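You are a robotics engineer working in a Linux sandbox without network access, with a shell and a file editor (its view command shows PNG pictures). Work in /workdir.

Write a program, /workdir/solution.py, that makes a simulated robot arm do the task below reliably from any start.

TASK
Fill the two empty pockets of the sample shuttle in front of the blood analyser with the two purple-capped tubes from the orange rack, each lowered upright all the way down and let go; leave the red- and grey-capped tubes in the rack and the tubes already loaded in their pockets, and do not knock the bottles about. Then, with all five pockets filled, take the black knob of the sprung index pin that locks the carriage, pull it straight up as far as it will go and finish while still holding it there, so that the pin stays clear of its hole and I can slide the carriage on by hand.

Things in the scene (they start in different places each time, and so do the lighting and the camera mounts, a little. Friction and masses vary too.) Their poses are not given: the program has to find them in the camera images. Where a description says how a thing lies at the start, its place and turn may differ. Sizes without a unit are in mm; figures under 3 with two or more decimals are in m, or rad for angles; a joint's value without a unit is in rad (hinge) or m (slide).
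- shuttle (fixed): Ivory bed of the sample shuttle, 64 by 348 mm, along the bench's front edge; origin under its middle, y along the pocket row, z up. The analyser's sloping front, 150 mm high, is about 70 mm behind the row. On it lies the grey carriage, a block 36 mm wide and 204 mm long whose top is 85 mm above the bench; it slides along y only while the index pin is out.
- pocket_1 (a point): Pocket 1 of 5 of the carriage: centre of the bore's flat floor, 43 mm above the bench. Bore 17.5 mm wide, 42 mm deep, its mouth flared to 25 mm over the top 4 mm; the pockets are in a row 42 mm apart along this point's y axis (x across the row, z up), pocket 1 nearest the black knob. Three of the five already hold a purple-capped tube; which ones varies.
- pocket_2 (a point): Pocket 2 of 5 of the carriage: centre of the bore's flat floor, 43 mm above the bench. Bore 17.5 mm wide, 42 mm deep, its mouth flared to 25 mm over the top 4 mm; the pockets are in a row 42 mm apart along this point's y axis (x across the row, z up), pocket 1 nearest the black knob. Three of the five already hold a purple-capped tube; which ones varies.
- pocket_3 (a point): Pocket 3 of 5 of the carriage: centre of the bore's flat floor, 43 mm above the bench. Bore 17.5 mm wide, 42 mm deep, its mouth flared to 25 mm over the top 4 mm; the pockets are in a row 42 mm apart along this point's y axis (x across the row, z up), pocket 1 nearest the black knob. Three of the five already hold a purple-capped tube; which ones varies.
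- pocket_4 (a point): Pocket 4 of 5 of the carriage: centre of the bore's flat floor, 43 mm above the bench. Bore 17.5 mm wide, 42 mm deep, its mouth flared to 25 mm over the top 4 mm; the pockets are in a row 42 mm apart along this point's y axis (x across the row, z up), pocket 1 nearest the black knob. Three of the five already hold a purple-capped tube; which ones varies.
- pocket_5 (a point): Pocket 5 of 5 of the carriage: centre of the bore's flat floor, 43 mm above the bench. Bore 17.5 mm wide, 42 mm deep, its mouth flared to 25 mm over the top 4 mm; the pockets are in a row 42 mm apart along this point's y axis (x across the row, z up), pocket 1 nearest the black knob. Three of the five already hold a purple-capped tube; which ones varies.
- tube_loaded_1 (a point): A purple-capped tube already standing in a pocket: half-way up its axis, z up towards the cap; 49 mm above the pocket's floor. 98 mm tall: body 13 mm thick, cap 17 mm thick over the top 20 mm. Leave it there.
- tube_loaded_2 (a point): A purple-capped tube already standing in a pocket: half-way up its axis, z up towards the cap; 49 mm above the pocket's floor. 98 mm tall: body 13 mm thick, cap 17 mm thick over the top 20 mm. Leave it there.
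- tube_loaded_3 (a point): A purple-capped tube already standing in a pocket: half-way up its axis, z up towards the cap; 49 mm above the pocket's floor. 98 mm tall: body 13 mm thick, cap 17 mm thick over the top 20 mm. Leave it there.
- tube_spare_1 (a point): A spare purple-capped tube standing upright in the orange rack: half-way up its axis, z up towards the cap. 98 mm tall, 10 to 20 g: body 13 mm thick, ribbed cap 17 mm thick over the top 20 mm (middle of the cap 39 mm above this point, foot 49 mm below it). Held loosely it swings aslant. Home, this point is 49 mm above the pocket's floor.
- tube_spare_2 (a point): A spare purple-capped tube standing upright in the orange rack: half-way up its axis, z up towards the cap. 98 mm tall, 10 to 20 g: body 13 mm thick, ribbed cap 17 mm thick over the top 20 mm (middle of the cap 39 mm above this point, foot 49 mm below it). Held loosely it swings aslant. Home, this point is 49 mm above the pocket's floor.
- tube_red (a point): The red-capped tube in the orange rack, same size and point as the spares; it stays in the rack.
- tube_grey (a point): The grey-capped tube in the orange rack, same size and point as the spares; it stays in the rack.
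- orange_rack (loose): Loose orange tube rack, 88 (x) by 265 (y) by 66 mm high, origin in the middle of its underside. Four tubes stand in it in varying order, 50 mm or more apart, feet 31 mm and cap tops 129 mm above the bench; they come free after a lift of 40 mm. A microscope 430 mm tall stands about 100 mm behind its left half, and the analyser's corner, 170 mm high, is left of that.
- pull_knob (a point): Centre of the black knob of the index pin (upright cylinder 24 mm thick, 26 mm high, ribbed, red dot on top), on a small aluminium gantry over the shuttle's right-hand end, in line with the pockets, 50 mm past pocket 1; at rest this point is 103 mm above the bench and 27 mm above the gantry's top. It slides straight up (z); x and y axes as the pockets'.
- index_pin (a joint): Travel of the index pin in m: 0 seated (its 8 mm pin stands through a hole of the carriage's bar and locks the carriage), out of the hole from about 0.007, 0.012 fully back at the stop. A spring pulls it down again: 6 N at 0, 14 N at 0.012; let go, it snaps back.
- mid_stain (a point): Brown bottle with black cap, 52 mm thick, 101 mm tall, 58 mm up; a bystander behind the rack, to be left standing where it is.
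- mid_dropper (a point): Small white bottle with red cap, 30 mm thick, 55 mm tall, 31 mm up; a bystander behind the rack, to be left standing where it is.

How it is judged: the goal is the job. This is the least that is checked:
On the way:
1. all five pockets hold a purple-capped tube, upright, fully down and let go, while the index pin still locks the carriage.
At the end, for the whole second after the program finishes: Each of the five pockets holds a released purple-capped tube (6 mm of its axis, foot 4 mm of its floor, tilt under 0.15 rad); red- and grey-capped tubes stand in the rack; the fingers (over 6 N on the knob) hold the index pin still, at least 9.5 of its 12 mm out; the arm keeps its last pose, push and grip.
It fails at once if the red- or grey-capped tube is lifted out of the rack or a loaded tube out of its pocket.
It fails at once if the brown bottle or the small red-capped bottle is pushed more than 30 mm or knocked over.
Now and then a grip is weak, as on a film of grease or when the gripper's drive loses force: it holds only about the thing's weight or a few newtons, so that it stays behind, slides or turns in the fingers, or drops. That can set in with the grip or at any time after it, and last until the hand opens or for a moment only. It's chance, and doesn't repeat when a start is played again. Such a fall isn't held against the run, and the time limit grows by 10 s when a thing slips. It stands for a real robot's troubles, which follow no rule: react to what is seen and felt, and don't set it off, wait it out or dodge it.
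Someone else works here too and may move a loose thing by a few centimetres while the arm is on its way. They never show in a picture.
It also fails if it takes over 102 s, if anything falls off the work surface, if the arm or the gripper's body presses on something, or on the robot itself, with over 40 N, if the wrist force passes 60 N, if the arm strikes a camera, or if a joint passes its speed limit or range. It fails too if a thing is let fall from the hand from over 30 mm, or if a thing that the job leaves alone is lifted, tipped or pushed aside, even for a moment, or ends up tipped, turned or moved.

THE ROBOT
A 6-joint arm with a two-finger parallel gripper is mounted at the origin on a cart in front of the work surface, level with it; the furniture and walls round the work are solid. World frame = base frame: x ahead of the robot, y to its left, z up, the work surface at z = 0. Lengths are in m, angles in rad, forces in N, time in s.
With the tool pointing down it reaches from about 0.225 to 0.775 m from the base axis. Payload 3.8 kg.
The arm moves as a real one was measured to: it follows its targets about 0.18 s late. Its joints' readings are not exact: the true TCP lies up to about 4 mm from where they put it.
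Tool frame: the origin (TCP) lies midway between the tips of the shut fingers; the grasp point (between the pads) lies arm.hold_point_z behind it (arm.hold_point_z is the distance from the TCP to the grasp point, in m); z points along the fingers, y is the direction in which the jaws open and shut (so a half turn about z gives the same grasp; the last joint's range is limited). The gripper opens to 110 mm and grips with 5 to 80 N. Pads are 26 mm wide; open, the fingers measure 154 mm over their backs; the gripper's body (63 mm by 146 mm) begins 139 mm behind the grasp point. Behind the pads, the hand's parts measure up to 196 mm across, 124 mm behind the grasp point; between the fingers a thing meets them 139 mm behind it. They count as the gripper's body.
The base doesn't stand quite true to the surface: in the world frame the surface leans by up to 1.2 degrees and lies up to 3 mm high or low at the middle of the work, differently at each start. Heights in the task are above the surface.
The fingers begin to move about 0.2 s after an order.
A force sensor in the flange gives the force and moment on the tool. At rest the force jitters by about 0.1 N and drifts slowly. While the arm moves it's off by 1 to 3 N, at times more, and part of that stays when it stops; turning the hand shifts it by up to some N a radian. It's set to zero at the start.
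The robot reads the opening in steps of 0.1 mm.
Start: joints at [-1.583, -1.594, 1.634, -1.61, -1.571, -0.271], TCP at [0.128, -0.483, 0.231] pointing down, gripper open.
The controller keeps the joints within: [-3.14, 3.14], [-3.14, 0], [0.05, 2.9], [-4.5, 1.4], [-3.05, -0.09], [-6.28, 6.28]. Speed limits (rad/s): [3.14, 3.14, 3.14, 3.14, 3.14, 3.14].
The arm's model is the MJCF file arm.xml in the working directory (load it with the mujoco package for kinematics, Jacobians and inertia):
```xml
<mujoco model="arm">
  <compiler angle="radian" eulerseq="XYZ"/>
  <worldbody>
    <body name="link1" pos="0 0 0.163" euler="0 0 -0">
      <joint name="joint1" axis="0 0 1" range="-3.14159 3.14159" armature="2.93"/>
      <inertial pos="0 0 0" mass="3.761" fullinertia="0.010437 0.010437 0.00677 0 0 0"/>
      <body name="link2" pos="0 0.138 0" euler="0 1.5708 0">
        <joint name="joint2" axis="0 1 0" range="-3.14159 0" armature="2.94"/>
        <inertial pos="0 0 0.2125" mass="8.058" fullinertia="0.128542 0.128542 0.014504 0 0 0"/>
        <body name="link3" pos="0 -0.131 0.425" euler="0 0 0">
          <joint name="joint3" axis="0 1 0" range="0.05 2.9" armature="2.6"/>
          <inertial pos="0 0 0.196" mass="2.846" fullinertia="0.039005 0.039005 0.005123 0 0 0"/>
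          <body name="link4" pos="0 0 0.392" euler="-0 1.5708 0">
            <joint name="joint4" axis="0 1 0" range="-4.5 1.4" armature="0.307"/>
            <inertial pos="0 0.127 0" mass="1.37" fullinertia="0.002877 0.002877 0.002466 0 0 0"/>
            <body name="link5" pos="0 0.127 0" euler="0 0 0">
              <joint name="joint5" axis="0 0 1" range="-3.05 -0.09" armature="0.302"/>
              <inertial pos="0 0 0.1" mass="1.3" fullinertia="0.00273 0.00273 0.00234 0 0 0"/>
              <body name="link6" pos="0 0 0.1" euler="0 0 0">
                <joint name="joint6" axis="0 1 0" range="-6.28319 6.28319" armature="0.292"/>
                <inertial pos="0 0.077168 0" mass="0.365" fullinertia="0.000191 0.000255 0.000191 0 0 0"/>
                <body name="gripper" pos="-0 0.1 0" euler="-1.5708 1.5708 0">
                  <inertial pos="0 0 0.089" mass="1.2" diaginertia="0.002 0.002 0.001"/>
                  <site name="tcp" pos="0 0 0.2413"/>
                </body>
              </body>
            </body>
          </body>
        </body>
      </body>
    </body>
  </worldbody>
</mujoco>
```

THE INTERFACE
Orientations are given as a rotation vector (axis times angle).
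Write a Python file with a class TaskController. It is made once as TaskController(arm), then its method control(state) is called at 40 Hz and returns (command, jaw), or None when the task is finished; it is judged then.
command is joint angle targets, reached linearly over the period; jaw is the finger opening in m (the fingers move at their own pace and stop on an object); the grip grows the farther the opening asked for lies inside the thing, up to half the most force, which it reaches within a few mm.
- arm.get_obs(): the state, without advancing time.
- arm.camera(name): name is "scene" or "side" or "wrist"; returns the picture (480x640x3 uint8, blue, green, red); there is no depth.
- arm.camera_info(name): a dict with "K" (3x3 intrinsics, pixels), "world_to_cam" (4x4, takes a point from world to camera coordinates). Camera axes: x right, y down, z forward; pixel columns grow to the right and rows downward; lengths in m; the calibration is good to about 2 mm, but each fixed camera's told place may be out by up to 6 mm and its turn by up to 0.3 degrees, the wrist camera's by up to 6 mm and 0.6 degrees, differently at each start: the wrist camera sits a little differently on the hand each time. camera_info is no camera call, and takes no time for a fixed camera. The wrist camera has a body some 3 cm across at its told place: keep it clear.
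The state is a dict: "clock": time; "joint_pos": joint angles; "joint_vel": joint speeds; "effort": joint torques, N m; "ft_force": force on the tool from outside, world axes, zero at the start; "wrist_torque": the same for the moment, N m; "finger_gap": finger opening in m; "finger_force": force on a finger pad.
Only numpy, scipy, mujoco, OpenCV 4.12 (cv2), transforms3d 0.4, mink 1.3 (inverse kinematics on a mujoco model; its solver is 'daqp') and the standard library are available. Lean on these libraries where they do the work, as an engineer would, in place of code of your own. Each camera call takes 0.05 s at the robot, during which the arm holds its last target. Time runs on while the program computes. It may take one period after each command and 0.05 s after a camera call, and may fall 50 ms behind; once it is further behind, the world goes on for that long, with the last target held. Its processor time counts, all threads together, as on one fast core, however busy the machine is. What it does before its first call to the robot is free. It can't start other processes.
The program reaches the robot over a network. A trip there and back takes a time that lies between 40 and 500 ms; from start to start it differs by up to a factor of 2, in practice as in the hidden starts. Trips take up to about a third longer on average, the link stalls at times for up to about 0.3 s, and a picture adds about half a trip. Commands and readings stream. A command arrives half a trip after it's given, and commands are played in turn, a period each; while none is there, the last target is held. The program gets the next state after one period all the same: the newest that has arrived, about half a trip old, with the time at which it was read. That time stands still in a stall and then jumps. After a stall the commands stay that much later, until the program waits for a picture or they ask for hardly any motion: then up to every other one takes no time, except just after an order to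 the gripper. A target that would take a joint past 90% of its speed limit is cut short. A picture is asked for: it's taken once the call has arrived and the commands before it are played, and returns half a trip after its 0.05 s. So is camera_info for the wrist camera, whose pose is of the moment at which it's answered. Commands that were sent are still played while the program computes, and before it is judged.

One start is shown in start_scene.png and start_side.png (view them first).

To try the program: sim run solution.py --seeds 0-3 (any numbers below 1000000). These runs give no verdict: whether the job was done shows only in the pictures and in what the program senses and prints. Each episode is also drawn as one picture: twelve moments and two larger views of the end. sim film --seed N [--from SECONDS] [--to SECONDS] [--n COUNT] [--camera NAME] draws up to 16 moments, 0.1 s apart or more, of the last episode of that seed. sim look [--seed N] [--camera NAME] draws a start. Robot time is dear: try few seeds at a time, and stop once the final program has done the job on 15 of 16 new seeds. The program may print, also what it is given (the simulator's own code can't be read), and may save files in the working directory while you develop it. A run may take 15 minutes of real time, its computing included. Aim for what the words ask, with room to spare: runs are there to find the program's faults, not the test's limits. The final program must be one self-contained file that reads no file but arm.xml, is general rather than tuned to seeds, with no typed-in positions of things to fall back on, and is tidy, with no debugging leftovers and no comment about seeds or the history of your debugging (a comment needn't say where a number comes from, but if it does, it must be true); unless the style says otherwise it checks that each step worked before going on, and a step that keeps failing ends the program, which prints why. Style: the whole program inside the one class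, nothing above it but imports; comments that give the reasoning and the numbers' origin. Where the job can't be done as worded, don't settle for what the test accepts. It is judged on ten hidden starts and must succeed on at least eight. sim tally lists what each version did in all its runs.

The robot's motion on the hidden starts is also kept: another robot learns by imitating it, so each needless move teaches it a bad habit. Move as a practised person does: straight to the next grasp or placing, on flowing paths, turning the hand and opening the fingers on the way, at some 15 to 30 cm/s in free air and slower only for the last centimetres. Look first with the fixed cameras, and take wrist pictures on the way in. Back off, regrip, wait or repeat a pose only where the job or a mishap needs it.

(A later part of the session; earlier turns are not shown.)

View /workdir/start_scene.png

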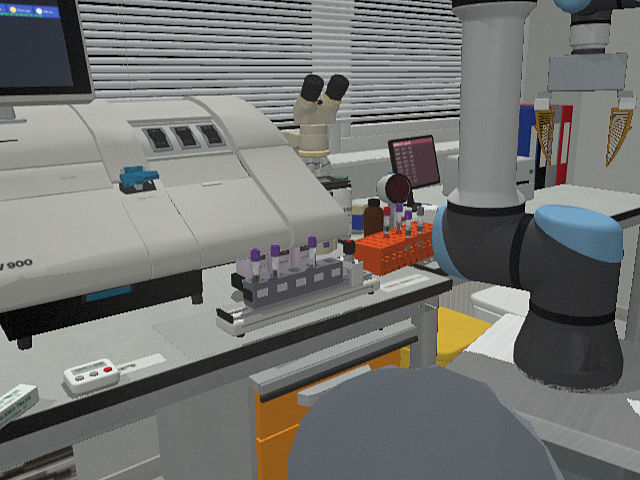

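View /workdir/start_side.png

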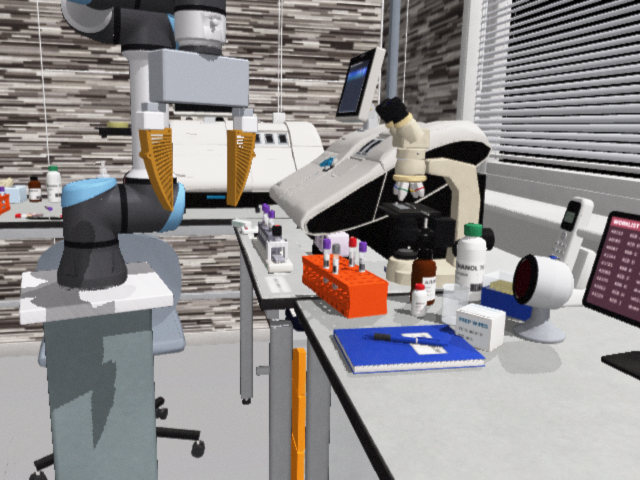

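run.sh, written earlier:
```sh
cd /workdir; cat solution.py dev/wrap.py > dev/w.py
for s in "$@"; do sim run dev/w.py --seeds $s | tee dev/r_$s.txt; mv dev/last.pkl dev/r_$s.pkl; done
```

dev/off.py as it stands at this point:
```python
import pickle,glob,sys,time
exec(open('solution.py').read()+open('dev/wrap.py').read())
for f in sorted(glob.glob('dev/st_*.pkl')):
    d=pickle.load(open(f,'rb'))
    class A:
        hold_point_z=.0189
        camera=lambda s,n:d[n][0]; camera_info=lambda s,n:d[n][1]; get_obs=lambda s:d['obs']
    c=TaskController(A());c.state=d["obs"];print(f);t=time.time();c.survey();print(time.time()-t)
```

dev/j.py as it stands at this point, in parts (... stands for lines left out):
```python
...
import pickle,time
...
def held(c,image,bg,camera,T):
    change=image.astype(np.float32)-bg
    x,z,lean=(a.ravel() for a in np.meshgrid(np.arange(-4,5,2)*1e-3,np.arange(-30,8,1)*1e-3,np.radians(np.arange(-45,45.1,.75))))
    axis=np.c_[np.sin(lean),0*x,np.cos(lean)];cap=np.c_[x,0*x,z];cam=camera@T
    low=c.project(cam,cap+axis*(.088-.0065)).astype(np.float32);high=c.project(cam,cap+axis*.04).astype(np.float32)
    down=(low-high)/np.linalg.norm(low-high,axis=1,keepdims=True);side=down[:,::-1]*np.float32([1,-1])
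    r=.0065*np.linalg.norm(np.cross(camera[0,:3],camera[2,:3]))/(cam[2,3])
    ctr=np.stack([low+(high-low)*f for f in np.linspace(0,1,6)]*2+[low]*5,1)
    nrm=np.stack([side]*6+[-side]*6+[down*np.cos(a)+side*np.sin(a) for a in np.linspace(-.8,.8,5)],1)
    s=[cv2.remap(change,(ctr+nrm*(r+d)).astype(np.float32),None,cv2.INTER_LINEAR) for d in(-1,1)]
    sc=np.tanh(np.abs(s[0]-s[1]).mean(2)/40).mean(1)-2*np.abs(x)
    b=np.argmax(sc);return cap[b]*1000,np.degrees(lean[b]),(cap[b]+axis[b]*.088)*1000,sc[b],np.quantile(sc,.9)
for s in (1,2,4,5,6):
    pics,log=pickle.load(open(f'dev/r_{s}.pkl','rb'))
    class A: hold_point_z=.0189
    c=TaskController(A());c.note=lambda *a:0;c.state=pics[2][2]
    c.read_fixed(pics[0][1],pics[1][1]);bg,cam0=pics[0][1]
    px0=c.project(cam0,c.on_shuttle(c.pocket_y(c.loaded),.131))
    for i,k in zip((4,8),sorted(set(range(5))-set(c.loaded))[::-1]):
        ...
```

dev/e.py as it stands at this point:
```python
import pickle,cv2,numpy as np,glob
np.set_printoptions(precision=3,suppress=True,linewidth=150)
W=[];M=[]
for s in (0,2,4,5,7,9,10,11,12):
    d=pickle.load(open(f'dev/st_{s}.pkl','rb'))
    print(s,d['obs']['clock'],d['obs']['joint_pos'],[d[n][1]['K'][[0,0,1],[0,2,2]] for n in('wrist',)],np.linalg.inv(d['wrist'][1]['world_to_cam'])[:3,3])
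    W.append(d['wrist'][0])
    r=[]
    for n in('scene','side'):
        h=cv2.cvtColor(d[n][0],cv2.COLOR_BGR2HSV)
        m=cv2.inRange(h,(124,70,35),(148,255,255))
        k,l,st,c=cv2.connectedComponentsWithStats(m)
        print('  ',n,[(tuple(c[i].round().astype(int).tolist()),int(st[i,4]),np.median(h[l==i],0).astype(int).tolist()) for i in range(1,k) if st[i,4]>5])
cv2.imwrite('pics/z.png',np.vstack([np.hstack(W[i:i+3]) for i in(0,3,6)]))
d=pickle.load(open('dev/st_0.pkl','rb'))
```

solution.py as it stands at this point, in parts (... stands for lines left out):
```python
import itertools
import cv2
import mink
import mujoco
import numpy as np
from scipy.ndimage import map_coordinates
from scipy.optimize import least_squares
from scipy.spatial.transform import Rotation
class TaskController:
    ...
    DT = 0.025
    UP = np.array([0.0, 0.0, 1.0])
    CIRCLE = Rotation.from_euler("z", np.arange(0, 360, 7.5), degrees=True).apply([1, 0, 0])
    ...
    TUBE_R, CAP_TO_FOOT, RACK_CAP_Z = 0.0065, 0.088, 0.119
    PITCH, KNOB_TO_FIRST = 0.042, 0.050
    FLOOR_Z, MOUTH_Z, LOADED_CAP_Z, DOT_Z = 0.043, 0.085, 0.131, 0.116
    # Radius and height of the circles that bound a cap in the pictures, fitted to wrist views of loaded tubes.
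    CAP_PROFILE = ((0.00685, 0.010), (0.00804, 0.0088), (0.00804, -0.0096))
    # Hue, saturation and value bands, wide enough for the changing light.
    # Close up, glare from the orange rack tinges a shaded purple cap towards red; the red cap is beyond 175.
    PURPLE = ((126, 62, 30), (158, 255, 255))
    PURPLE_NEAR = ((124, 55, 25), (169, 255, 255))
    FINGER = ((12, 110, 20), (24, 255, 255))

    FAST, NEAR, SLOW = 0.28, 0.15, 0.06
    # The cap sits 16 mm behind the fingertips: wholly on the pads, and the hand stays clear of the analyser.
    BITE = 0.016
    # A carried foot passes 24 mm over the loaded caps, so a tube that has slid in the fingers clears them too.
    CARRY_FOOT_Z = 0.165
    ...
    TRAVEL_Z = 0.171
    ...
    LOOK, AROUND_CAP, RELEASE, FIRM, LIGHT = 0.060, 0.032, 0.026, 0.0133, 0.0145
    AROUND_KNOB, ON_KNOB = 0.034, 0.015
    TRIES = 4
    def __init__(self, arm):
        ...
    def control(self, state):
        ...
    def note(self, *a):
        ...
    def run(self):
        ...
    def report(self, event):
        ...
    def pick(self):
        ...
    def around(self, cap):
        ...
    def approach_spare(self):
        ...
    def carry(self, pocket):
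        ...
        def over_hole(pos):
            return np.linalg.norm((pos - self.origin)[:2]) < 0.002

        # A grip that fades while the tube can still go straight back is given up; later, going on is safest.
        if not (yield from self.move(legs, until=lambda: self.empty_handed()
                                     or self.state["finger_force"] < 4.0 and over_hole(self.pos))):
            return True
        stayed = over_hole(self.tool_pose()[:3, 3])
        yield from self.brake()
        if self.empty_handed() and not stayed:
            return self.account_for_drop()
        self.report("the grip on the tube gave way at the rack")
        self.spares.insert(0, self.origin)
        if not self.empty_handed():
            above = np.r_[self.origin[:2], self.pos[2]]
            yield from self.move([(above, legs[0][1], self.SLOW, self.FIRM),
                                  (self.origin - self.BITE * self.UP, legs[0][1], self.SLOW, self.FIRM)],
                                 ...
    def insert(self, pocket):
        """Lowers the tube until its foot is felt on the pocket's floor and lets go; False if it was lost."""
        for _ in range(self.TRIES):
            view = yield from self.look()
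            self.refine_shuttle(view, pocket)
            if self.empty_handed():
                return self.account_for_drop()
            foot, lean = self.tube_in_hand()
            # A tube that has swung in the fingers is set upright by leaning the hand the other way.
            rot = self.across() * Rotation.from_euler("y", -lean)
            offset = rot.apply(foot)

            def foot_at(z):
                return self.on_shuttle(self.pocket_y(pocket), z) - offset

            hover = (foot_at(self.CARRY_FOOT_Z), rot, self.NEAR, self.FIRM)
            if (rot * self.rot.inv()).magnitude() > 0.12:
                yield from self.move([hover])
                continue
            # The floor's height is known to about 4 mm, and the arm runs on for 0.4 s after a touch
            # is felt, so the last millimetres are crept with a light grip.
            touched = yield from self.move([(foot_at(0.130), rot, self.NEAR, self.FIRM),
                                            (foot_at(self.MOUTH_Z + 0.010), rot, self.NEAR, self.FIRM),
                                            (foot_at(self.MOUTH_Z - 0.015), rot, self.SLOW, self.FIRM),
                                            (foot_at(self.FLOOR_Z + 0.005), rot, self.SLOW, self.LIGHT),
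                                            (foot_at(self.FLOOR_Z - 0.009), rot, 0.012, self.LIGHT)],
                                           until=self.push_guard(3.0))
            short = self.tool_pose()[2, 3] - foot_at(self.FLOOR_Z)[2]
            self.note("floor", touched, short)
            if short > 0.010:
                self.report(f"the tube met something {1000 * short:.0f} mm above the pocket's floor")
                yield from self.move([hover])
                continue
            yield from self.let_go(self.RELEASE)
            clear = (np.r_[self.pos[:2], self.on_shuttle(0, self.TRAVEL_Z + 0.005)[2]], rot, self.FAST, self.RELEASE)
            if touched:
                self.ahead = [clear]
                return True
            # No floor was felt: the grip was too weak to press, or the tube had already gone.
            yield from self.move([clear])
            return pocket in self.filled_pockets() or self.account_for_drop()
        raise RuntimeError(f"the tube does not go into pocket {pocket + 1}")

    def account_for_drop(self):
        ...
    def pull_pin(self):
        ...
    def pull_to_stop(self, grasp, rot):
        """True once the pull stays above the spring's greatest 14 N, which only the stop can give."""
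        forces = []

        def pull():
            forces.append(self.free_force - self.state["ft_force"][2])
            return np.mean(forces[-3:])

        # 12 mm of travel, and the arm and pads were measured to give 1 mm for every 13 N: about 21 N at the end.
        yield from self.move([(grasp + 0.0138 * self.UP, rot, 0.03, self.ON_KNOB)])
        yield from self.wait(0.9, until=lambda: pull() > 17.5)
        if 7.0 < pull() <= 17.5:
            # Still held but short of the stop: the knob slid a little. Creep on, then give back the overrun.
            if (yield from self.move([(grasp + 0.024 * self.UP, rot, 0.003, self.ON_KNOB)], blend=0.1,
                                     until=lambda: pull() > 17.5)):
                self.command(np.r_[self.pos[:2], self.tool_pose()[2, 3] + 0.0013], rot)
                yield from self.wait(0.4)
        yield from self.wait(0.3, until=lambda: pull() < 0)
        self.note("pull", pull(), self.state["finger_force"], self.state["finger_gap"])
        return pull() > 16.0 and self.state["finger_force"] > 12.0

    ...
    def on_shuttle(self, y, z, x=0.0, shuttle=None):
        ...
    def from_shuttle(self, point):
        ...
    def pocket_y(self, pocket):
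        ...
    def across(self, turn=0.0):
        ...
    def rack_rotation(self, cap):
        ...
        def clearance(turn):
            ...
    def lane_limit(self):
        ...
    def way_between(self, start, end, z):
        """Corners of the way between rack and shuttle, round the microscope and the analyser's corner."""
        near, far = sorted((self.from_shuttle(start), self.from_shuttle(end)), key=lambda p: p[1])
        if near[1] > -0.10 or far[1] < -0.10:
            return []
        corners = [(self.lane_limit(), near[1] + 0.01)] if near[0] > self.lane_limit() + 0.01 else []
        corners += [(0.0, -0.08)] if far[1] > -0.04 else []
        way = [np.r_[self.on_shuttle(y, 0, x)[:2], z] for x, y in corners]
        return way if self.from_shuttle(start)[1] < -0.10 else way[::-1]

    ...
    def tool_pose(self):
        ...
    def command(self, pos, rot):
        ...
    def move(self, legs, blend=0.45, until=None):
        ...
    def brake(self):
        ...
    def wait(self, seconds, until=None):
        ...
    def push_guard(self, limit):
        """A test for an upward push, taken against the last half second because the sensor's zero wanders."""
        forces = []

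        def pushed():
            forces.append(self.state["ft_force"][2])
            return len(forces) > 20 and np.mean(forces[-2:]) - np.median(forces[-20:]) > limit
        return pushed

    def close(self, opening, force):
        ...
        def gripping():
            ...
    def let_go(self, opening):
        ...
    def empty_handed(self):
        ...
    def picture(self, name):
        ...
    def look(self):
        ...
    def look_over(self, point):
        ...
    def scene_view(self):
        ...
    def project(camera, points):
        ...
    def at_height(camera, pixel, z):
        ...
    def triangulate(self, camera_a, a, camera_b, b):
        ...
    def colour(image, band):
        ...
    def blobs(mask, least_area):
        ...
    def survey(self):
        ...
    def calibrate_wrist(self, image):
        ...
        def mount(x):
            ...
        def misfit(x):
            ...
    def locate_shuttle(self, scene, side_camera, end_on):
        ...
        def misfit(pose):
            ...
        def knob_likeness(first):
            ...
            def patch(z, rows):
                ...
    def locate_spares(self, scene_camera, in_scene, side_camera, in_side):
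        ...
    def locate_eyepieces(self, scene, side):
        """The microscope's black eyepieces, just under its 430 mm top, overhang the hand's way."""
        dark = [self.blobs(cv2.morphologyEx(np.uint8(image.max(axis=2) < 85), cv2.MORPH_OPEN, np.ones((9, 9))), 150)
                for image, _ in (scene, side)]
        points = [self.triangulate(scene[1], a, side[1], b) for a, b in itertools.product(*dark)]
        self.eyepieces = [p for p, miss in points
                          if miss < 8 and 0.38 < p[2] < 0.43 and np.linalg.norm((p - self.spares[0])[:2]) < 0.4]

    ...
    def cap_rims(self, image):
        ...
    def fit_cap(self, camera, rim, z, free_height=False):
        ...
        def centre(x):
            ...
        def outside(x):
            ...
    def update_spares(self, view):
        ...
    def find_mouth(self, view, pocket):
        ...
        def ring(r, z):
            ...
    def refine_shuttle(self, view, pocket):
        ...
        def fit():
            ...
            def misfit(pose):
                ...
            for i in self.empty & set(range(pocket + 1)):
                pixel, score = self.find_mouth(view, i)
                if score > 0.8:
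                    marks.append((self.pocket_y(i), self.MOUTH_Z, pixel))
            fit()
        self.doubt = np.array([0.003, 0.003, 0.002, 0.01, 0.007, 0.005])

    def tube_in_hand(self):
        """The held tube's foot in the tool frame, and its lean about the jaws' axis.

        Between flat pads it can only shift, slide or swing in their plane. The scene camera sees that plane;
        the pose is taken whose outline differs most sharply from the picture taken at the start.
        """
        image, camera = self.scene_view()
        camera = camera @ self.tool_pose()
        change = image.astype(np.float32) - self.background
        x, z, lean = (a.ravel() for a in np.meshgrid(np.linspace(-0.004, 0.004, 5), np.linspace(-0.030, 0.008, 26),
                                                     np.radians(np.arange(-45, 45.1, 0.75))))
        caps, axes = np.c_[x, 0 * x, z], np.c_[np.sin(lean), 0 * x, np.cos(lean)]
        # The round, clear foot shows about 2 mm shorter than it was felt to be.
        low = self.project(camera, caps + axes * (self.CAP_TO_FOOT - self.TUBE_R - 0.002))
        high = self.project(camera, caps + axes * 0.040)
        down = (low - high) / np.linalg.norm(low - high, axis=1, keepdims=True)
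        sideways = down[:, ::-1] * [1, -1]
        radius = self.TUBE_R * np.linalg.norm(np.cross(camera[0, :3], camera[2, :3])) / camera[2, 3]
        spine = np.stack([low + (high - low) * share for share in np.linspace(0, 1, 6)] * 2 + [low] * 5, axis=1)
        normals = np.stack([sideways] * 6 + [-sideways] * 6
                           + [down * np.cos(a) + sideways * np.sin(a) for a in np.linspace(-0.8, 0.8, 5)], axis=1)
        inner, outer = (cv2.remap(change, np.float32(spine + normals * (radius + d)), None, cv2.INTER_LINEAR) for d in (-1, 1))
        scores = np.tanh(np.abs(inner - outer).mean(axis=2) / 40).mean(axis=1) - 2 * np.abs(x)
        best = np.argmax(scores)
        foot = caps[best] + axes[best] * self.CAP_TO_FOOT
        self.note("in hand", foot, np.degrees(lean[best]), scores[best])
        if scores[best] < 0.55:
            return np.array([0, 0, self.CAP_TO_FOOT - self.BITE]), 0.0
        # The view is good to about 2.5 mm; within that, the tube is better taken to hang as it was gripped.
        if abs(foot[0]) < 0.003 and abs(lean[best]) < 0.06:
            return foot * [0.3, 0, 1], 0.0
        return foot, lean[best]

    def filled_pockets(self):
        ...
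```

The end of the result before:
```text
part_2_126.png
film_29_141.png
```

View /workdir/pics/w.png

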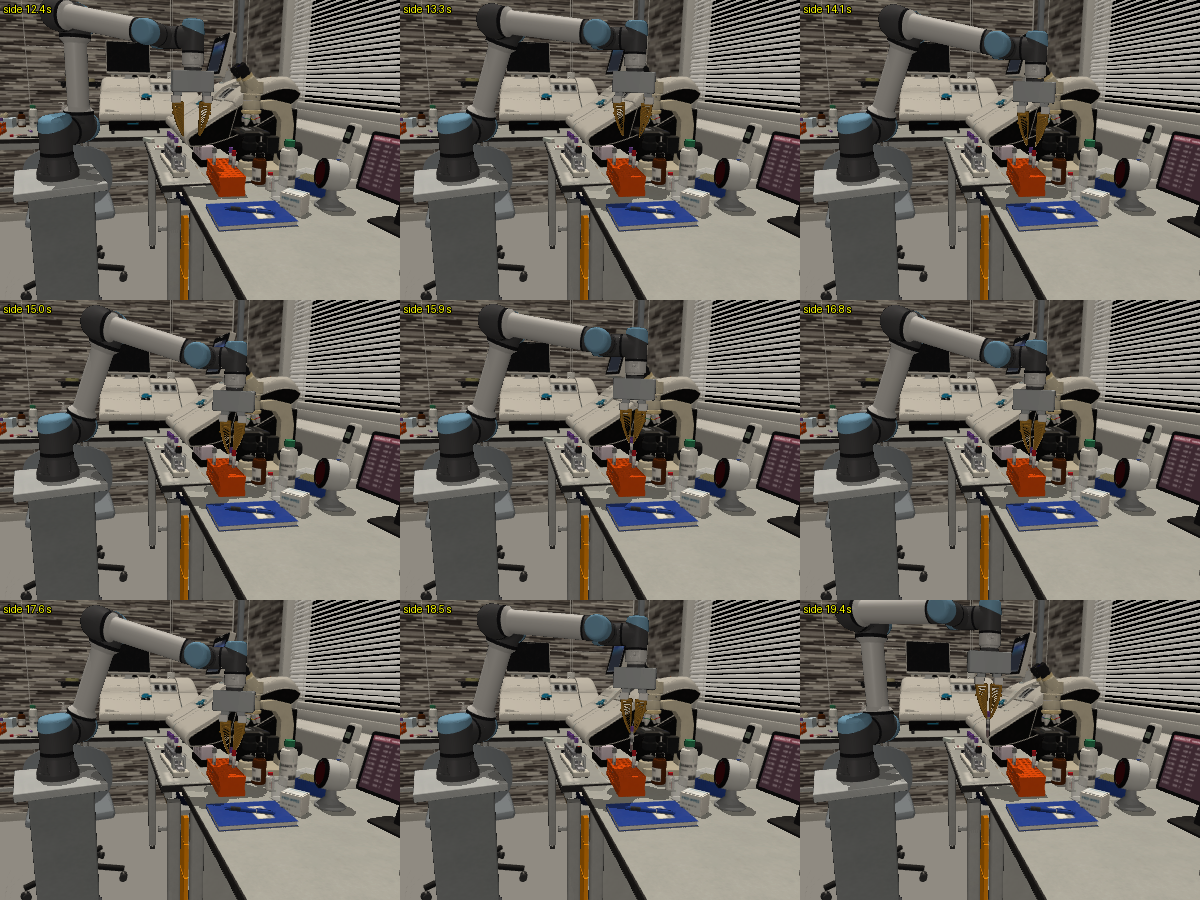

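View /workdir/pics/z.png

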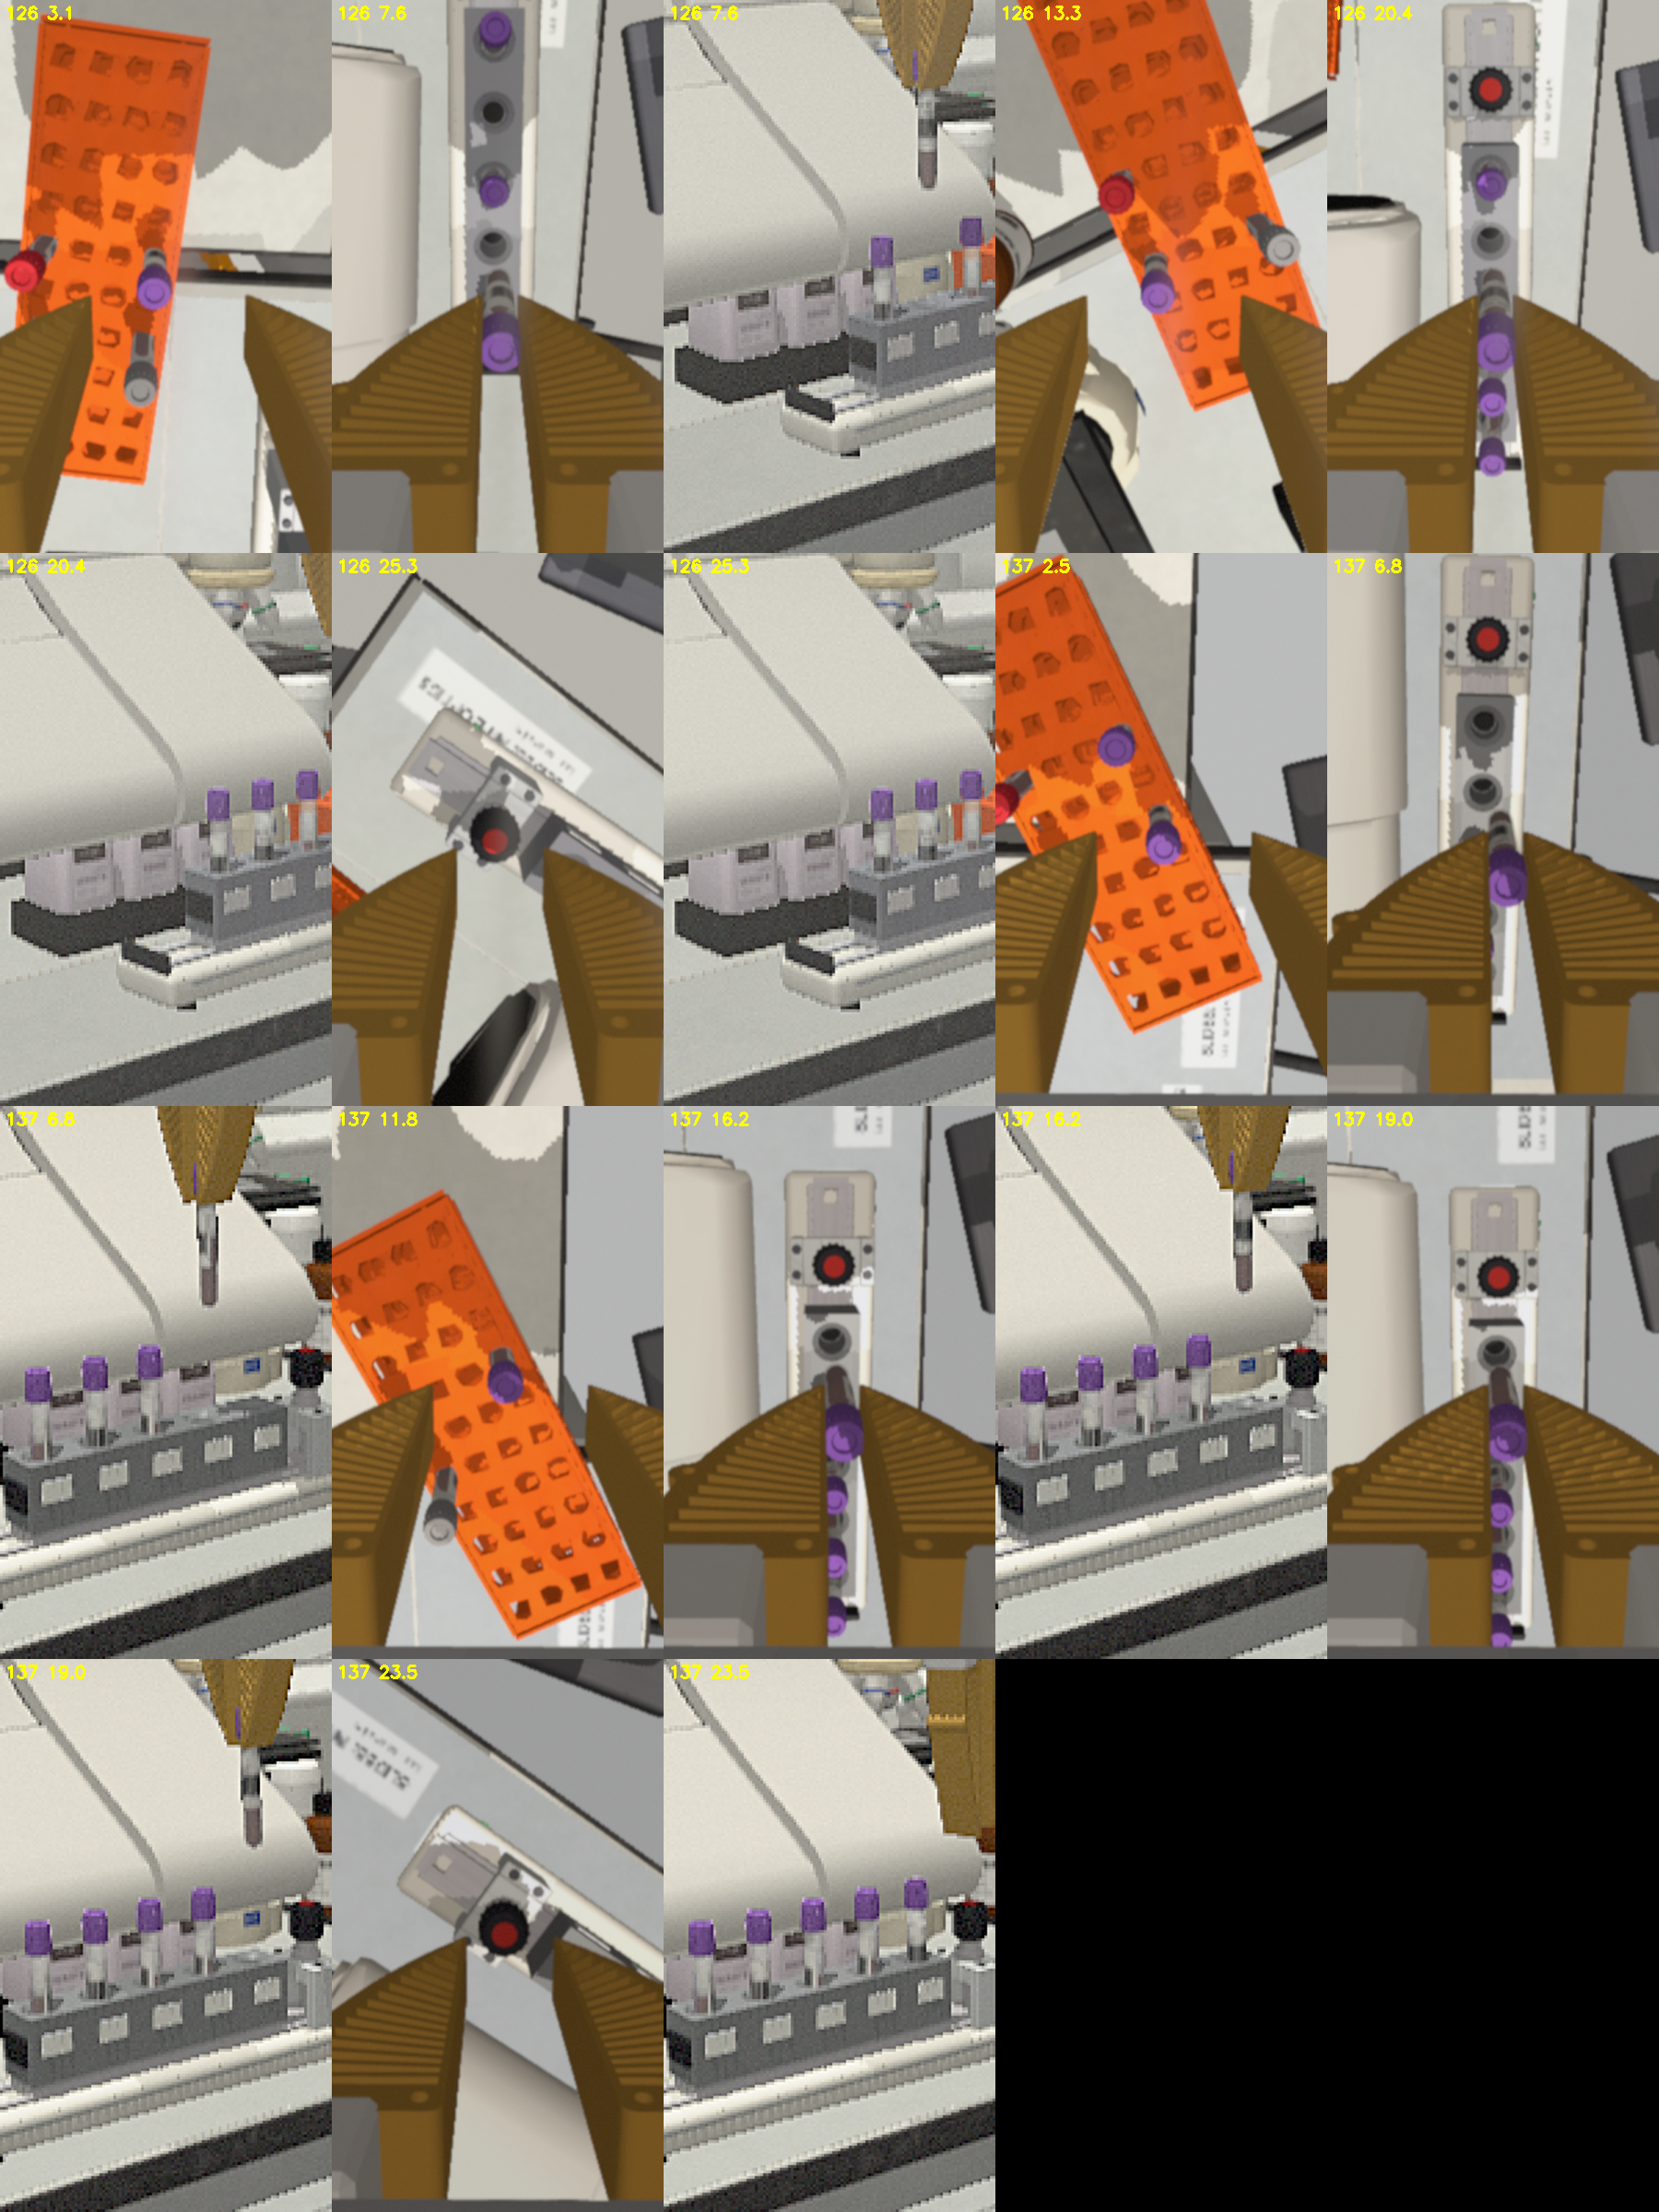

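```bash
cd /workdir; python - <<'E'
s=open('solution.py').read()
def cut(a,b,new):
    global s
    i=s.index(a);j=s.index(b,i) if b else len(s);s=s[:i]+new+s[j:]
def rep(a,b):
    global s
    assert s.count(a)==1,(a,s.count(a));s=s.replace(a,b)
rep('''        change = image.astype(np.float32) - self.background
''','''        change = image.astype(np.float32) - self.background
        if self.rot.apply(self.UP)[2] < -0.99:  # the fingers' outline is a fair mark only while they point down
            self.finger_shift = self.fingers_off(image, change, camera)
        camera[0] += self.finger_shift * camera[2]
''')
rep('''    def tube_in_hand(self):''','''    def fingers_off(self, image, change, camera):
        """Pixels by which the fingers show to the right of where `camera` (from the tool frame) puts them."""
        # Each finger is a wedge, 26 mm wide, that thickens by about 0.4 mm for each mm from its tip.
        half = self.state["finger_gap"] / 2 + 0.002
        edges = [self.project(camera, [[0.013 * a, (half + 0.4 * h) * b, -h] for h in (0.06, 0.0)])
                 for a, b in itertools.product((1, -1), repeat=2)]
        fingers = (self.colour(image, self.FINGER) > 0) & (np.abs(change).max(axis=2) > 15)
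        tip = self.project(camera, np.zeros(3)).round().astype(int)
        shifts = []
        for v in range(tip[1] - 22, tip[1] - 5):
            model = [np.interp(v, edge[:, 1], edge[:, 0]) for edge in edges]
            seen = tip[0] - 25 + np.flatnonzero(fingers[v, tip[0] - 25:tip[0] + 26])
            if len(seen) > 8 and abs(np.ptp(seen) - np.ptp(model)) < 5:
                shifts.append((seen[0] + seen[-1] - min(model) - max(model)) / 2)
        self.note("  fingers", len(shifts), np.round(np.percentile(shifts, [10, 50, 90]), 1) if shifts else None)
        return np.median(shifts) if len(shifts) > 5 else 0.0

    def tube_in_hand(self):''')
rep("np.linspace(-0.004, 0.004, 5)","np.linspace(-0.002, 0.002, 3)")
rep("FINGER = ((12, 110, 20), (24, 255, 255))","FINGER = ((12, 90, 20), (25, 255, 255))")
rep('''        if abs(foot[0]) < 0.003 and abs(lean[best]) < 0.06:
            return foot * [0.3, 0, 1], 0.0''','''        if abs(foot[0]) < 0.003:
            return foot * [0.5, 0, 1], 0.0''')
rep("np.mean(forces[-2:]) - np.median(forces[-20:]) > limit","min(forces[-3:]) - np.median(forces[-20:]) > limit")
rep('''        """A test for an upward push, taken against the last half second because the sensor's zero wanders."""''','''        """A test for a lasting upward push, against the last half second because the sensor's zero wanders."""''')
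rep("legs[0][1], self.SLOW, self.FIRM),\n                                  (self.origin - self.BITE * self.UP, legs[0][1], self.SLOW, self.FIRM)]","legs[0][1], self.SLOW, self.LIGHT),\n                                  (self.origin - self.BITE * self.UP, legs[0][1], self.SLOW, self.LIGHT)]")
rep("corners += [(0.0, -0.08)]","corners += [(np.clip(near[0], 0.0, 0.02), -0.08)]")
rep("0.0138 * self.UP","0.014 * self.UP");rep("about 21 N at the end","20 to 25 N at the end")
cut("        self.eyepieces = [p for","\n    # -------",'''        points = [p for p, miss in points
                  if miss < 8 and 0.38 < p[2] < 0.43 and np.linalg.norm((p - self.spares[0])[:2]) < 0.4]
        # The two are about 60 mm apart; chance matches with dark things in the background lie further back.
        self.eyepieces = [p for p in points if np.linalg.norm(p - min(points, key=np.linalg.norm)) < 0.075]
''')
open('solution.py','w').write(s)
E
cat > dev/j.py <<'E'
exec(open('solution.py').read()+open('dev/wrap.py').read())
import pickle,sys
for s in sys.argv[1:]:
    pics,log=pickle.load(open(f'dev/r_{s}.pkl','rb'))
    class A:
        def camera(a,n): return a.im
    c=TaskController(A());c.state=pics[2][2]
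    c.note=lambda *a: print(s,*map(_f,a)) if a[0] in('in hand','  fingers') else 0
    it=iter(pics);c.picture=lambda n:tuple(x.copy() for x in next(it)[1])
    d=pickle.load(open('dev/st_0.pkl','rb'));c.arm.camera_info=lambda n:d[n][1]
    c.survey();ks=sorted(c.empty)[::-1];n=0
    for i in range(4,len(pics)):
        if pics[i][0]=='scene' and pics[i-1][0]=='wrist' and pics[i-1][2]['finger_force']>1:
            c.state=pics[i-1][2];T=c.tool_pose();c.rot=Rotation.from_matrix(T[:3,:3])
            k=int(round((c.from_shuttle(T[:3,3])[1]-.05)/.042));c.refine_shuttle(pics[i-1][1],k)
            it=iter(pics[i:]);c.tube_in_hand()
E
python dev/j.py 1 2 4 5 6 9 10 126 137 141; python dev/off.py | grep mount
```

```text
1   fingers 17 [-0.5 -0.4  0. ]
1 in hand [-0.0032 -0.      0.0641] -0.7500 0.9725
1   fingers 17 [-0.9 -0.8 -0.4]
1 in hand [-0.0035  0.      0.0625] -2.2500 0.9622
2   fingers 17 [-0.5 -0.2  0.1]
2 in hand [0.0012 0.     0.0686] 0.7500 0.9402
2   fingers 17 [-0.5 -0.3 -0.1]
2 in hand [0.0012 0.     0.0686] 0.7500 0.9292
4   fingers 17 [-1.4 -1.2 -1. ]
4 in hand [-0.0023  0.      0.0671] -1.5000 0.9846
4   fingers 17 [-1.2 -0.9 -0.7]
4 in hand [-0.0012  0.      0.0686] -0.7500 0.9699
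5   fingers 17 [-0.9 -0.8 -0.5]
5 in hand [0.     0.     0.0702] 0.0000 0.9975
5   fingers 17 [-1.  -0.8 -0.6]
5 in hand [0.     0.     0.0702] 0.0000 0.9970
6   fingers 17 [-0.2  0.1  0.3]
6 in hand [-0.0012  0.      0.0717] -0.7500 0.9883
6   fingers 17 [-0.3 -0.2  0.3]
6 in hand [0.     0.     0.0686] 0.0000 0.9101
9   fingers 17 [0.1 0.3 0.6]
9 in hand [-0.0012  0.      0.0717] -0.7500 0.9959
9   fingers 17 [-0.1  0.2  0.4]
9 in hand [0.     0.     0.0732] 0.0000 0.9958
10   fingers 17 [-0.4 -0.2  0.1]
10 in hand [0.0012 0.     0.0747] 0.7500 0.9417
10   fingers 17 [-0.4 -0.2  0. ]
10 in hand [0.     0.     0.0747] 0.0000 0.9738
126   fingers 17 [-1.3 -1.3 -0.8]
126 in hand [-0.0023  0.      0.0762] -1.5000 0.9838
126   fingers 17 [-0.2 -0.1 -0.1]
126 in hand [-0.0008 -0.      0.0747] 0.7500 0.7743
137   fingers 17 [-1.8 -1.3 -1.3]
137 in hand [0.     0.     0.0717] 0.0000 0.9891
137   fingers 17 [-2.1 -2.  -1.6]
137 in hand [-0.0012  0.      0.0717] -0.7500 0.9949
137   fingers 17 [-1.8 -1.5 -1.2]
137 in hand [0.     0.     0.0732] 0.0000 0.9930
141   fingers 17 [-0.3  0.   0.3]
141 in hand [-0.0015  0.      0.0716] -2.2500 0.8439
141   fingers 17 [-0.6 -0.4 -0.4]
141 in hand [0.0023 0.     0.0716] 1.5000 0.9500
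0.82 mount [-0.003   0.0041  0.0015] 0.2511
0.70 mount [-0.0032 -0.002  -0.0032] 0.2401
0.69 mount [-0.0044  0.0019 -0.0024] 0.2386
0.51 mount [0.0022 0.0014 0.0036] 0.2456
0.53 mount [-0.0042  0.0017 -0.001 ] 0.2068
0.53 mount [ 0.002   0.0011 -0.005 ] 0.2426
0.60 mount [ 0.0045  0.0027 -0.0025] 0.2228
0.52 mount [ 0.0007 -0.0013  0.0008] 0.2149
0.58 mount [-0.0005  0.0032  0.0016] 0.2266
```

```bash
cd /workdir; bash dev/run.sh 200 201 202 203 204 205 206 207 > dev/o.txt; grep -v -e loaded -e '  fit' -e mount -e knob\ \\[ -e '  cap' -e survey -e close -e fingers\ 1 -e drawn -e '1 run' -e printed -e mouth dev/o.txt | cut -c1-170; grep mouth dev/o.txt | awk '{print $NF}' | sort -n | head -5
```

```text
seed 200: ran (26.38 s, 0.06 s of it while the program computed)
  peaks (forces smoothed over 0.04 s; joint_speed as a share of its limit): {'wrist_N': 20.06, 'joint_speed': 0.33}
    2.81 spares [[ 0.4613 -0.3558  0.1229]] shift [0.0049 0.0003 0.0002]
    7.45 in hand [0.0012 0.     0.0762] 0.7500 0.9942
    9.89 floor True -0.0008
    13.08 spares [[ 0.522  -0.3456  0.1226]] shift [-0.0001 -0.0002 -0.0003]
    17.38 in hand [0.0012 0.     0.0732] 0.7500 0.9881
    19.65 floor True 0.0009
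    21.85 filled [[-1.1 -0.2] [-0.1 -0.2] [ 0. -0.] [-0.9  0.2] [0.1 0.2]]
    24.98 pull 20.3697 40.0137 0.0192
    25.0 s: done: five pockets filled, and the pin is held at its stop
seed 201: ran (26.12 s)
  peaks (forces smoothed over 0.04 s; joint_speed as a share of its limit): {'wrist_N': 23.0, 'joint_speed': 0.32}
    2.97 spares [[ 0.4792 -0.3855  0.1167] [ 0.48   -0.3353  0.1166]] shift [ 0.0029  0.0042 -0.0009]
    7.49 in hand [0.002  0.     0.0747] 0.0000 0.9841
    9.94 floor True -0.0006
    12.64 spares [[ 0.4791 -0.3352  0.116 ]] shift [-0.0009  0.0002 -0.0006]
    16.73 in hand [0.0035 0.     0.0731] 2.2500 0.9336
    19.22 floor True -0.0009
    21.51 filled [[0.2 0.2] [-0.5  0.3] [0.  0.1] [-0.1 -0. ] [ 0.1 -0.2]]
    24.70 pull 22.9755 39.9984 0.0210
    24.7 s: done: five pockets filled, and the pin is held at its stop
seed 202: ran (26.19 s)
  peaks (forces smoothed over 0.04 s; joint_speed as a share of its limit): {'wrist_N': 24.12, 'joint_speed': 0.31}
    2.73 spares [[ 0.4189 -0.3989  0.1189]] shift [ 0.0002 -0.0064  0.0003]
    7.32 in hand [0.     0.     0.0747] 0.0000 0.9756
    9.75 floor True -0.0005
    12.63 spares [[ 0.4801 -0.3491  0.1191]] shift [-0.0001 -0.0004  0.0002]
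    16.93 in hand [0.0023 0.     0.0747] 1.5000 0.9696
    19.35 floor True -0.0003
    21.61 filled [[-0.2 -0.3] [-0.6  0.1] [-0.6  0.1] [ 0.1 -0. ] [0.1 0.3]]
    24.77 pull 23.5321 40.0067 0.0210
    24.8 s: done: five pockets filled, and the pin is held at its stop
seed 203: ran (27.05 s)
  peaks (forces smoothed over 0.04 s; joint_speed as a share of its limit): {'wrist_N': 24.92, 'joint_speed': 0.3}
    2.65 spares [[ 0.4641 -0.3687  0.1232] [ 0.4579 -0.3188  0.123 ]] shift [-0.0061 -0.0102  0.0009]
    7.64 in hand [-0.0012  0.      0.0747] -0.7500 0.9667
    10.13 floor True -0.0019
    13.40 spares [[ 0.4568 -0.3199  0.1239]] shift [-0.0011 -0.0011  0.0008]
    18.10 in hand [0.     0.     0.0762] 0.0000 0.9693
    20.54 floor True -0.0020
    22.68 filled [[-0.3  0. ] [ 0.  -0.1] [0.3 0.1] [0.1 0.2] [-0.2  0.3]]
    25.68 pull 24.2500 40.0317 0.0210
    25.7 s: done: five pockets filled, and the pin is held at its stop
seed 204: ran (25.35 s)
  peaks (forces smoothed over 0.04 s; joint_speed as a share of its limit): {'wrist_N': 26.21, 'joint_speed': 0.33}
    2.71 spares [[ 0.4293 -0.3374  0.1181] [ 0.4325 -0.2866  0.118 ]] shift [0.0058 0.0053 0.001 ]
    7.12 in hand [0.0012 0.     0.0732] 0.7500 0.9374
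    9.53 floor True -0.0008
    12.23 spares [[ 0.4312 -0.2879  0.1191]] shift [-0.0013 -0.0013  0.001 ]
    16.23 in hand [ 0.0015 -0.      0.0731] 2.2500 0.9308
    18.60 floor True -0.0002
    20.83 filled [[-1.3 -0.3] [-0.4 -0.3] [-0.7  0. ] [0.  0.3] [0.4 0.1]]
    23.94 pull 25.1659 40.0002 0.0210
    23.9 s: done: five pockets filled, and the pin is held at its stop
seed 205: ran (27.52 s)
  peaks (forces smoothed over 0.04 s; joint_speed as a share of its limit): {'wrist_N': 23.48, 'joint_speed': 0.32}
    2.78 spares [[ 0.4306 -0.354   0.1194] [ 0.5031 -0.3846  0.1196]] shift [ 0.005  -0.0023  0.    ]
    7.47 in hand [-0.002  -0.      0.0762] 0.0000 0.8825
    9.97 floor True -0.0012
    13.42 spares [[ 0.503  -0.3848  0.1196]] shift [-0.0001 -0.0001  0.0001]
    18.25 in hand [0.0012 0.     0.0747] 0.7500 0.9843
    20.75 floor True -0.0016
    22.96 filled [[-0.3 -0.1] [-0.1  0. ] [-0.2 -0. ] [-0.6  0.3] [ 0.2 -0. ]]
    26.11 pull 22.9768 40.0165 0.0210
    26.1 s: done: five pockets filled, and the pin is held at its stop
seed 206: ran (28.64 s)
  peaks (forces smoothed over 0.04 s; joint_speed as a share of its limit): {'wrist_N': 22.97, 'joint_speed': 0.33}
    2.73 spares [[ 0.4665 -0.2779  0.1175] [ 0.4863 -0.354   0.1173]] shift [ 0.0048  0.0073 -0.0002]
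    7.03 in hand [0.0012 0.     0.0747] 0.7500 0.9232
    9.33 floor True -0.0004
    12.32 spares [[ 0.4873 -0.3552  0.1176]] shift [ 0.001  -0.0011  0.0003]
    16.27 in hand [0.     0.     0.0595] 0.0000 0.7608
    18.10 floor True 0.0123
    18.1 s: the tube met something 12 mm above the pocket's floor
    19.69 in hand [ 0.0003 -0.      0.0656] 1.5000 0.7488
    22.00 floor True -0.0007
    24.19 filled [[-0.5 -0.8] [-0.3 -0.3] [-0.   0.1] [0.3 0.3] [-0.7  0.6]]
    27.25 pull 22.5256 40.0219 0.0210
    27.2 s: done: five pockets filled, and the pin is held at its stop
seed 207: ran (27.58 s)
  peaks (forces smoothed over 0.04 s; joint_speed as a share of its limit): {'wrist_N': 26.78, 'joint_speed': 0.33}
    2.80 spares [[ 0.4372 -0.3553  0.1236]] shift [0.0116 0.01   0.0005]
    7.64 in hand [-0.0015  0.      0.0747] -2.2500 0.9544
    10.32 floor True -0.0026
    13.77 spares [[ 0.4964 -0.3384  0.1233]] shift [ 0.0002 -0.0008 -0.0003]
    18.38 in hand [-0.0012  0.      0.0732] -0.7500 0.9824
    20.73 floor True 0.0007
    23.00 filled [[-1.3 -0.1] [-0.4 -0.1] [-1.  -0.1] [ 0.2 -0. ] [0.2 0.2]]
    26.16 pull 25.2552 40.0056 0.0210
    26.2 s: done: five pockets filled, and the pin is held at its stop
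1.2672
1.2727
1.3991
1.4213
1.4463
```

```bash
cd /workdir; python - <<'E'
import pickle,cv2,numpy as np
o=[]
for s,i in ((206,8),(206,10),(126,8),(141,5),(205,5)):
    pics,log=pickle.load(open(f'dev/r_{s}.pkl','rb'))
    a,cam=pics[i][1];b=pics[0][1][0];d=cv2.absdiff(a,b)
    t=pics[i-1][2]['clock'];p=min(log,key=lambda l:abs(l[0]['clock']-t))[1];h=cam@np.r_[p,1];u,v=(h[:2]/h[2]).astype(int)
    o.append(np.vstack([cv2.resize(x[v-15:v+55,u-22:u+22],None,fx=7,fy=7,interpolation=0) for x in (a,cv2.multiply(d,3))]))
cv2.imwrite('pics/z.png',np.hstack(o))
E
```

View /workdir/pics/z.png

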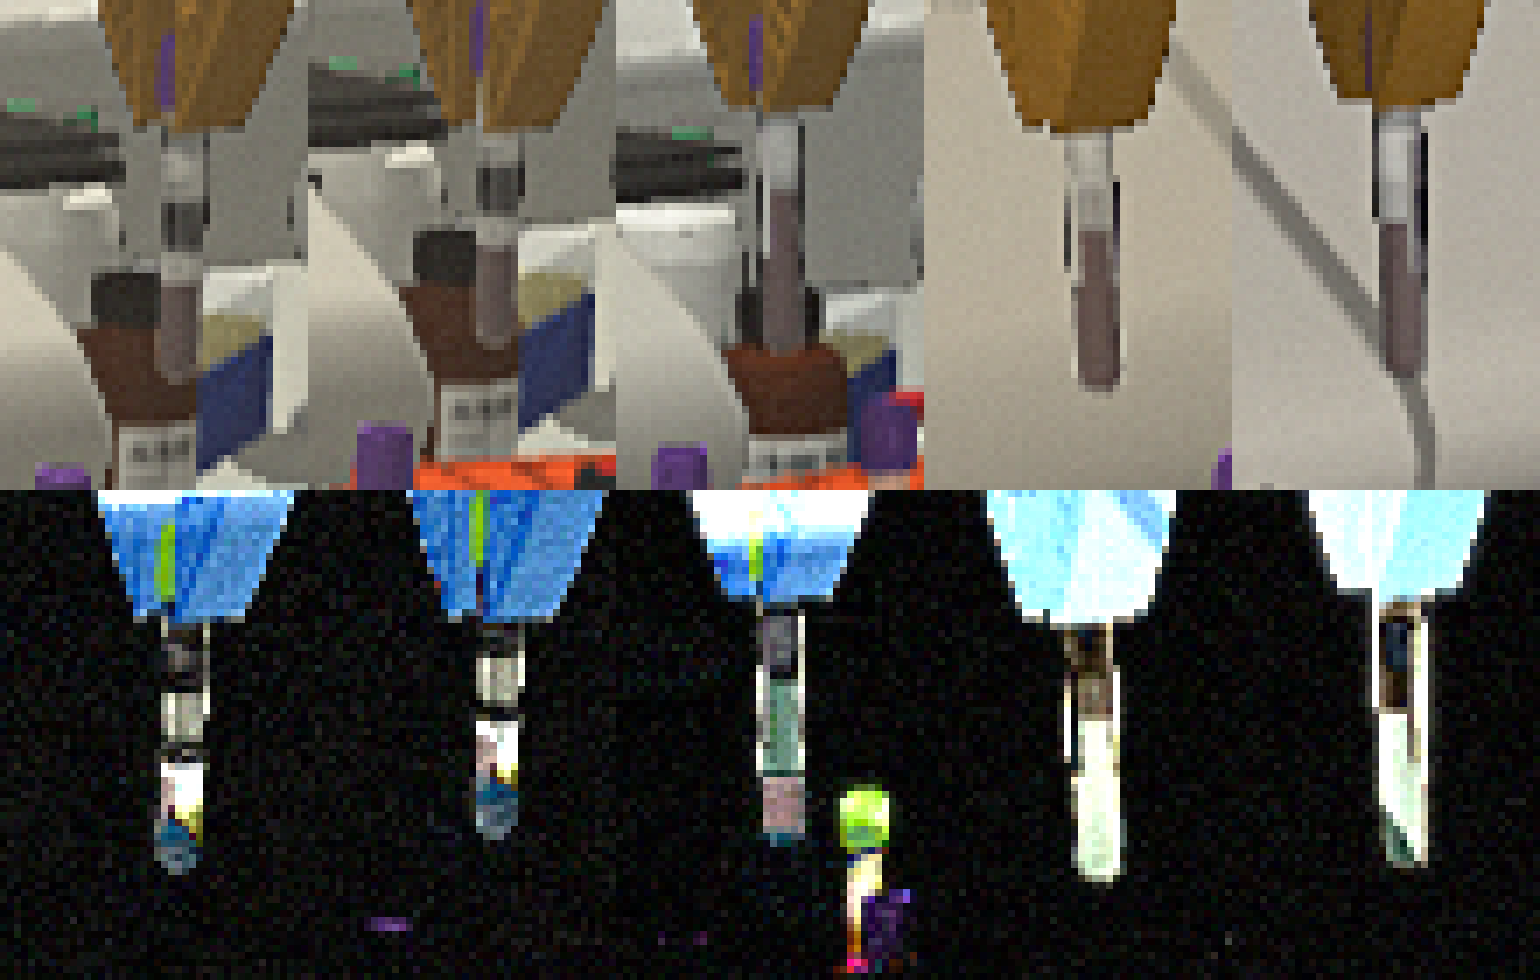

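```bash
cd /workdir; python - <<'E'
s=open('solution.py').read()
def rep(a,b):
    global s
    assert s.count(a)==1,(a,s.count(a));s=s.replace(a,b)
rep("        scores = np.tanh(np.abs(inner - outer).mean(axis=2) / 40).mean(axis=1) - 2 * np.abs(x)\n",
"""        step, inner, outer = (np.abs(a).sum(axis=2) for a in (inner - outer, inner, outer))
        scores = (step / (inner + outer + 25)).mean(axis=1) - 2 * np.abs(x)
""")
rep("if short > 0.010:","if short > 0.025:  # deeper than this, nothing but the floor can stop the foot")
rep("scores[best] < 0.55","scores[best] < 0.4")
open('solution.py','w').write(s)
E
python dev/j.py 1 2 4 5 6 9 10 126 137 141 200 201 202 203 204 205 206 207 | grep hand | paste - -
```

```text
1 in hand [-0.0032 -0.      0.0656] -0.7500 0.9048	1 in hand [-0.0046  0.      0.0624] -3.0000 0.9041
2 in hand [0.0012 0.     0.0686] 0.7500 0.8899	2 in hand [ 0.0026 -0.      0.0685] 3.0000 0.8769
4 in hand [-0.0023  0.      0.0686] -1.5000 0.9234	4 in hand [-0.0026  0.      0.07  ] -3.0000 0.8990
5 in hand [0.     0.     0.0702] 0.0000 0.9379	5 in hand [0.     0.     0.0702] 0.0000 0.9384
6 in hand [-0.0015  0.      0.0731] -2.2500 0.9199	6 in hand [0.     0.     0.0702] 0.0000 0.8858
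9 in hand [-0.0012  0.      0.0732] -0.7500 0.9364	9 in hand [0.     0.     0.0747] 0.0000 0.9299
10 in hand [0.     0.     0.0762] 0.0000 0.8991	10 in hand [0.     0.     0.0762] 0.0000 0.9053
126 in hand [-0.0023  0.      0.0762] -1.5000 0.9195	126 in hand [-0.0008 -0.      0.0747] 0.7500 0.8094
137 in hand [0.     0.     0.0717] 0.0000 0.9270	137 in hand [-0.0012  0.      0.0717] -0.7500 0.9338
137 in hand [-0.0003  0.      0.0732] -1.5000 0.9268	141 in hand [-0.0012  0.      0.0717] -0.7500 0.8252
141 in hand [0.0023 0.     0.0716] 1.5000 0.8987	200 in hand [0.0012 0.     0.0778] 0.7500 0.9315
200 in hand [0.0008 0.     0.0747] -0.7500 0.9211	201 in hand [0.0023 0.     0.0762] 1.5000 0.9015
201 in hand [0.0023 0.     0.0762] 1.5000 0.8896	202 in hand [0.     0.     0.0762] 0.0000 0.8910
202 in hand [0.0008 0.     0.0762] -0.7500 0.9020	203 in hand [-0.0012  0.      0.0747] -0.7500 0.9185
203 in hand [0.     0.     0.0762] 0.0000 0.9172	204 in hand [0.0012 0.     0.0747] 0.7500 0.8875
204 in hand [0.0012 0.     0.0747] 0.7500 0.8910	205 in hand [-0.0026  0.      0.0776] -3.0000 0.8679
205 in hand [0.0012 0.     0.0747] 0.7500 0.9245	206 in hand [0.0012 0.     0.0762] 0.7500 0.8388
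206 in hand [ 0.0026 -0.      0.0761] 3.0000 0.7774	206 in hand [ 0.0003 -0.      0.0656] 1.5000 0.7976
207 in hand [-0.0012  0.      0.0747] -0.7500 0.9116	207 in hand [0.     0.     0.0747] 0.0000 0.9230
```

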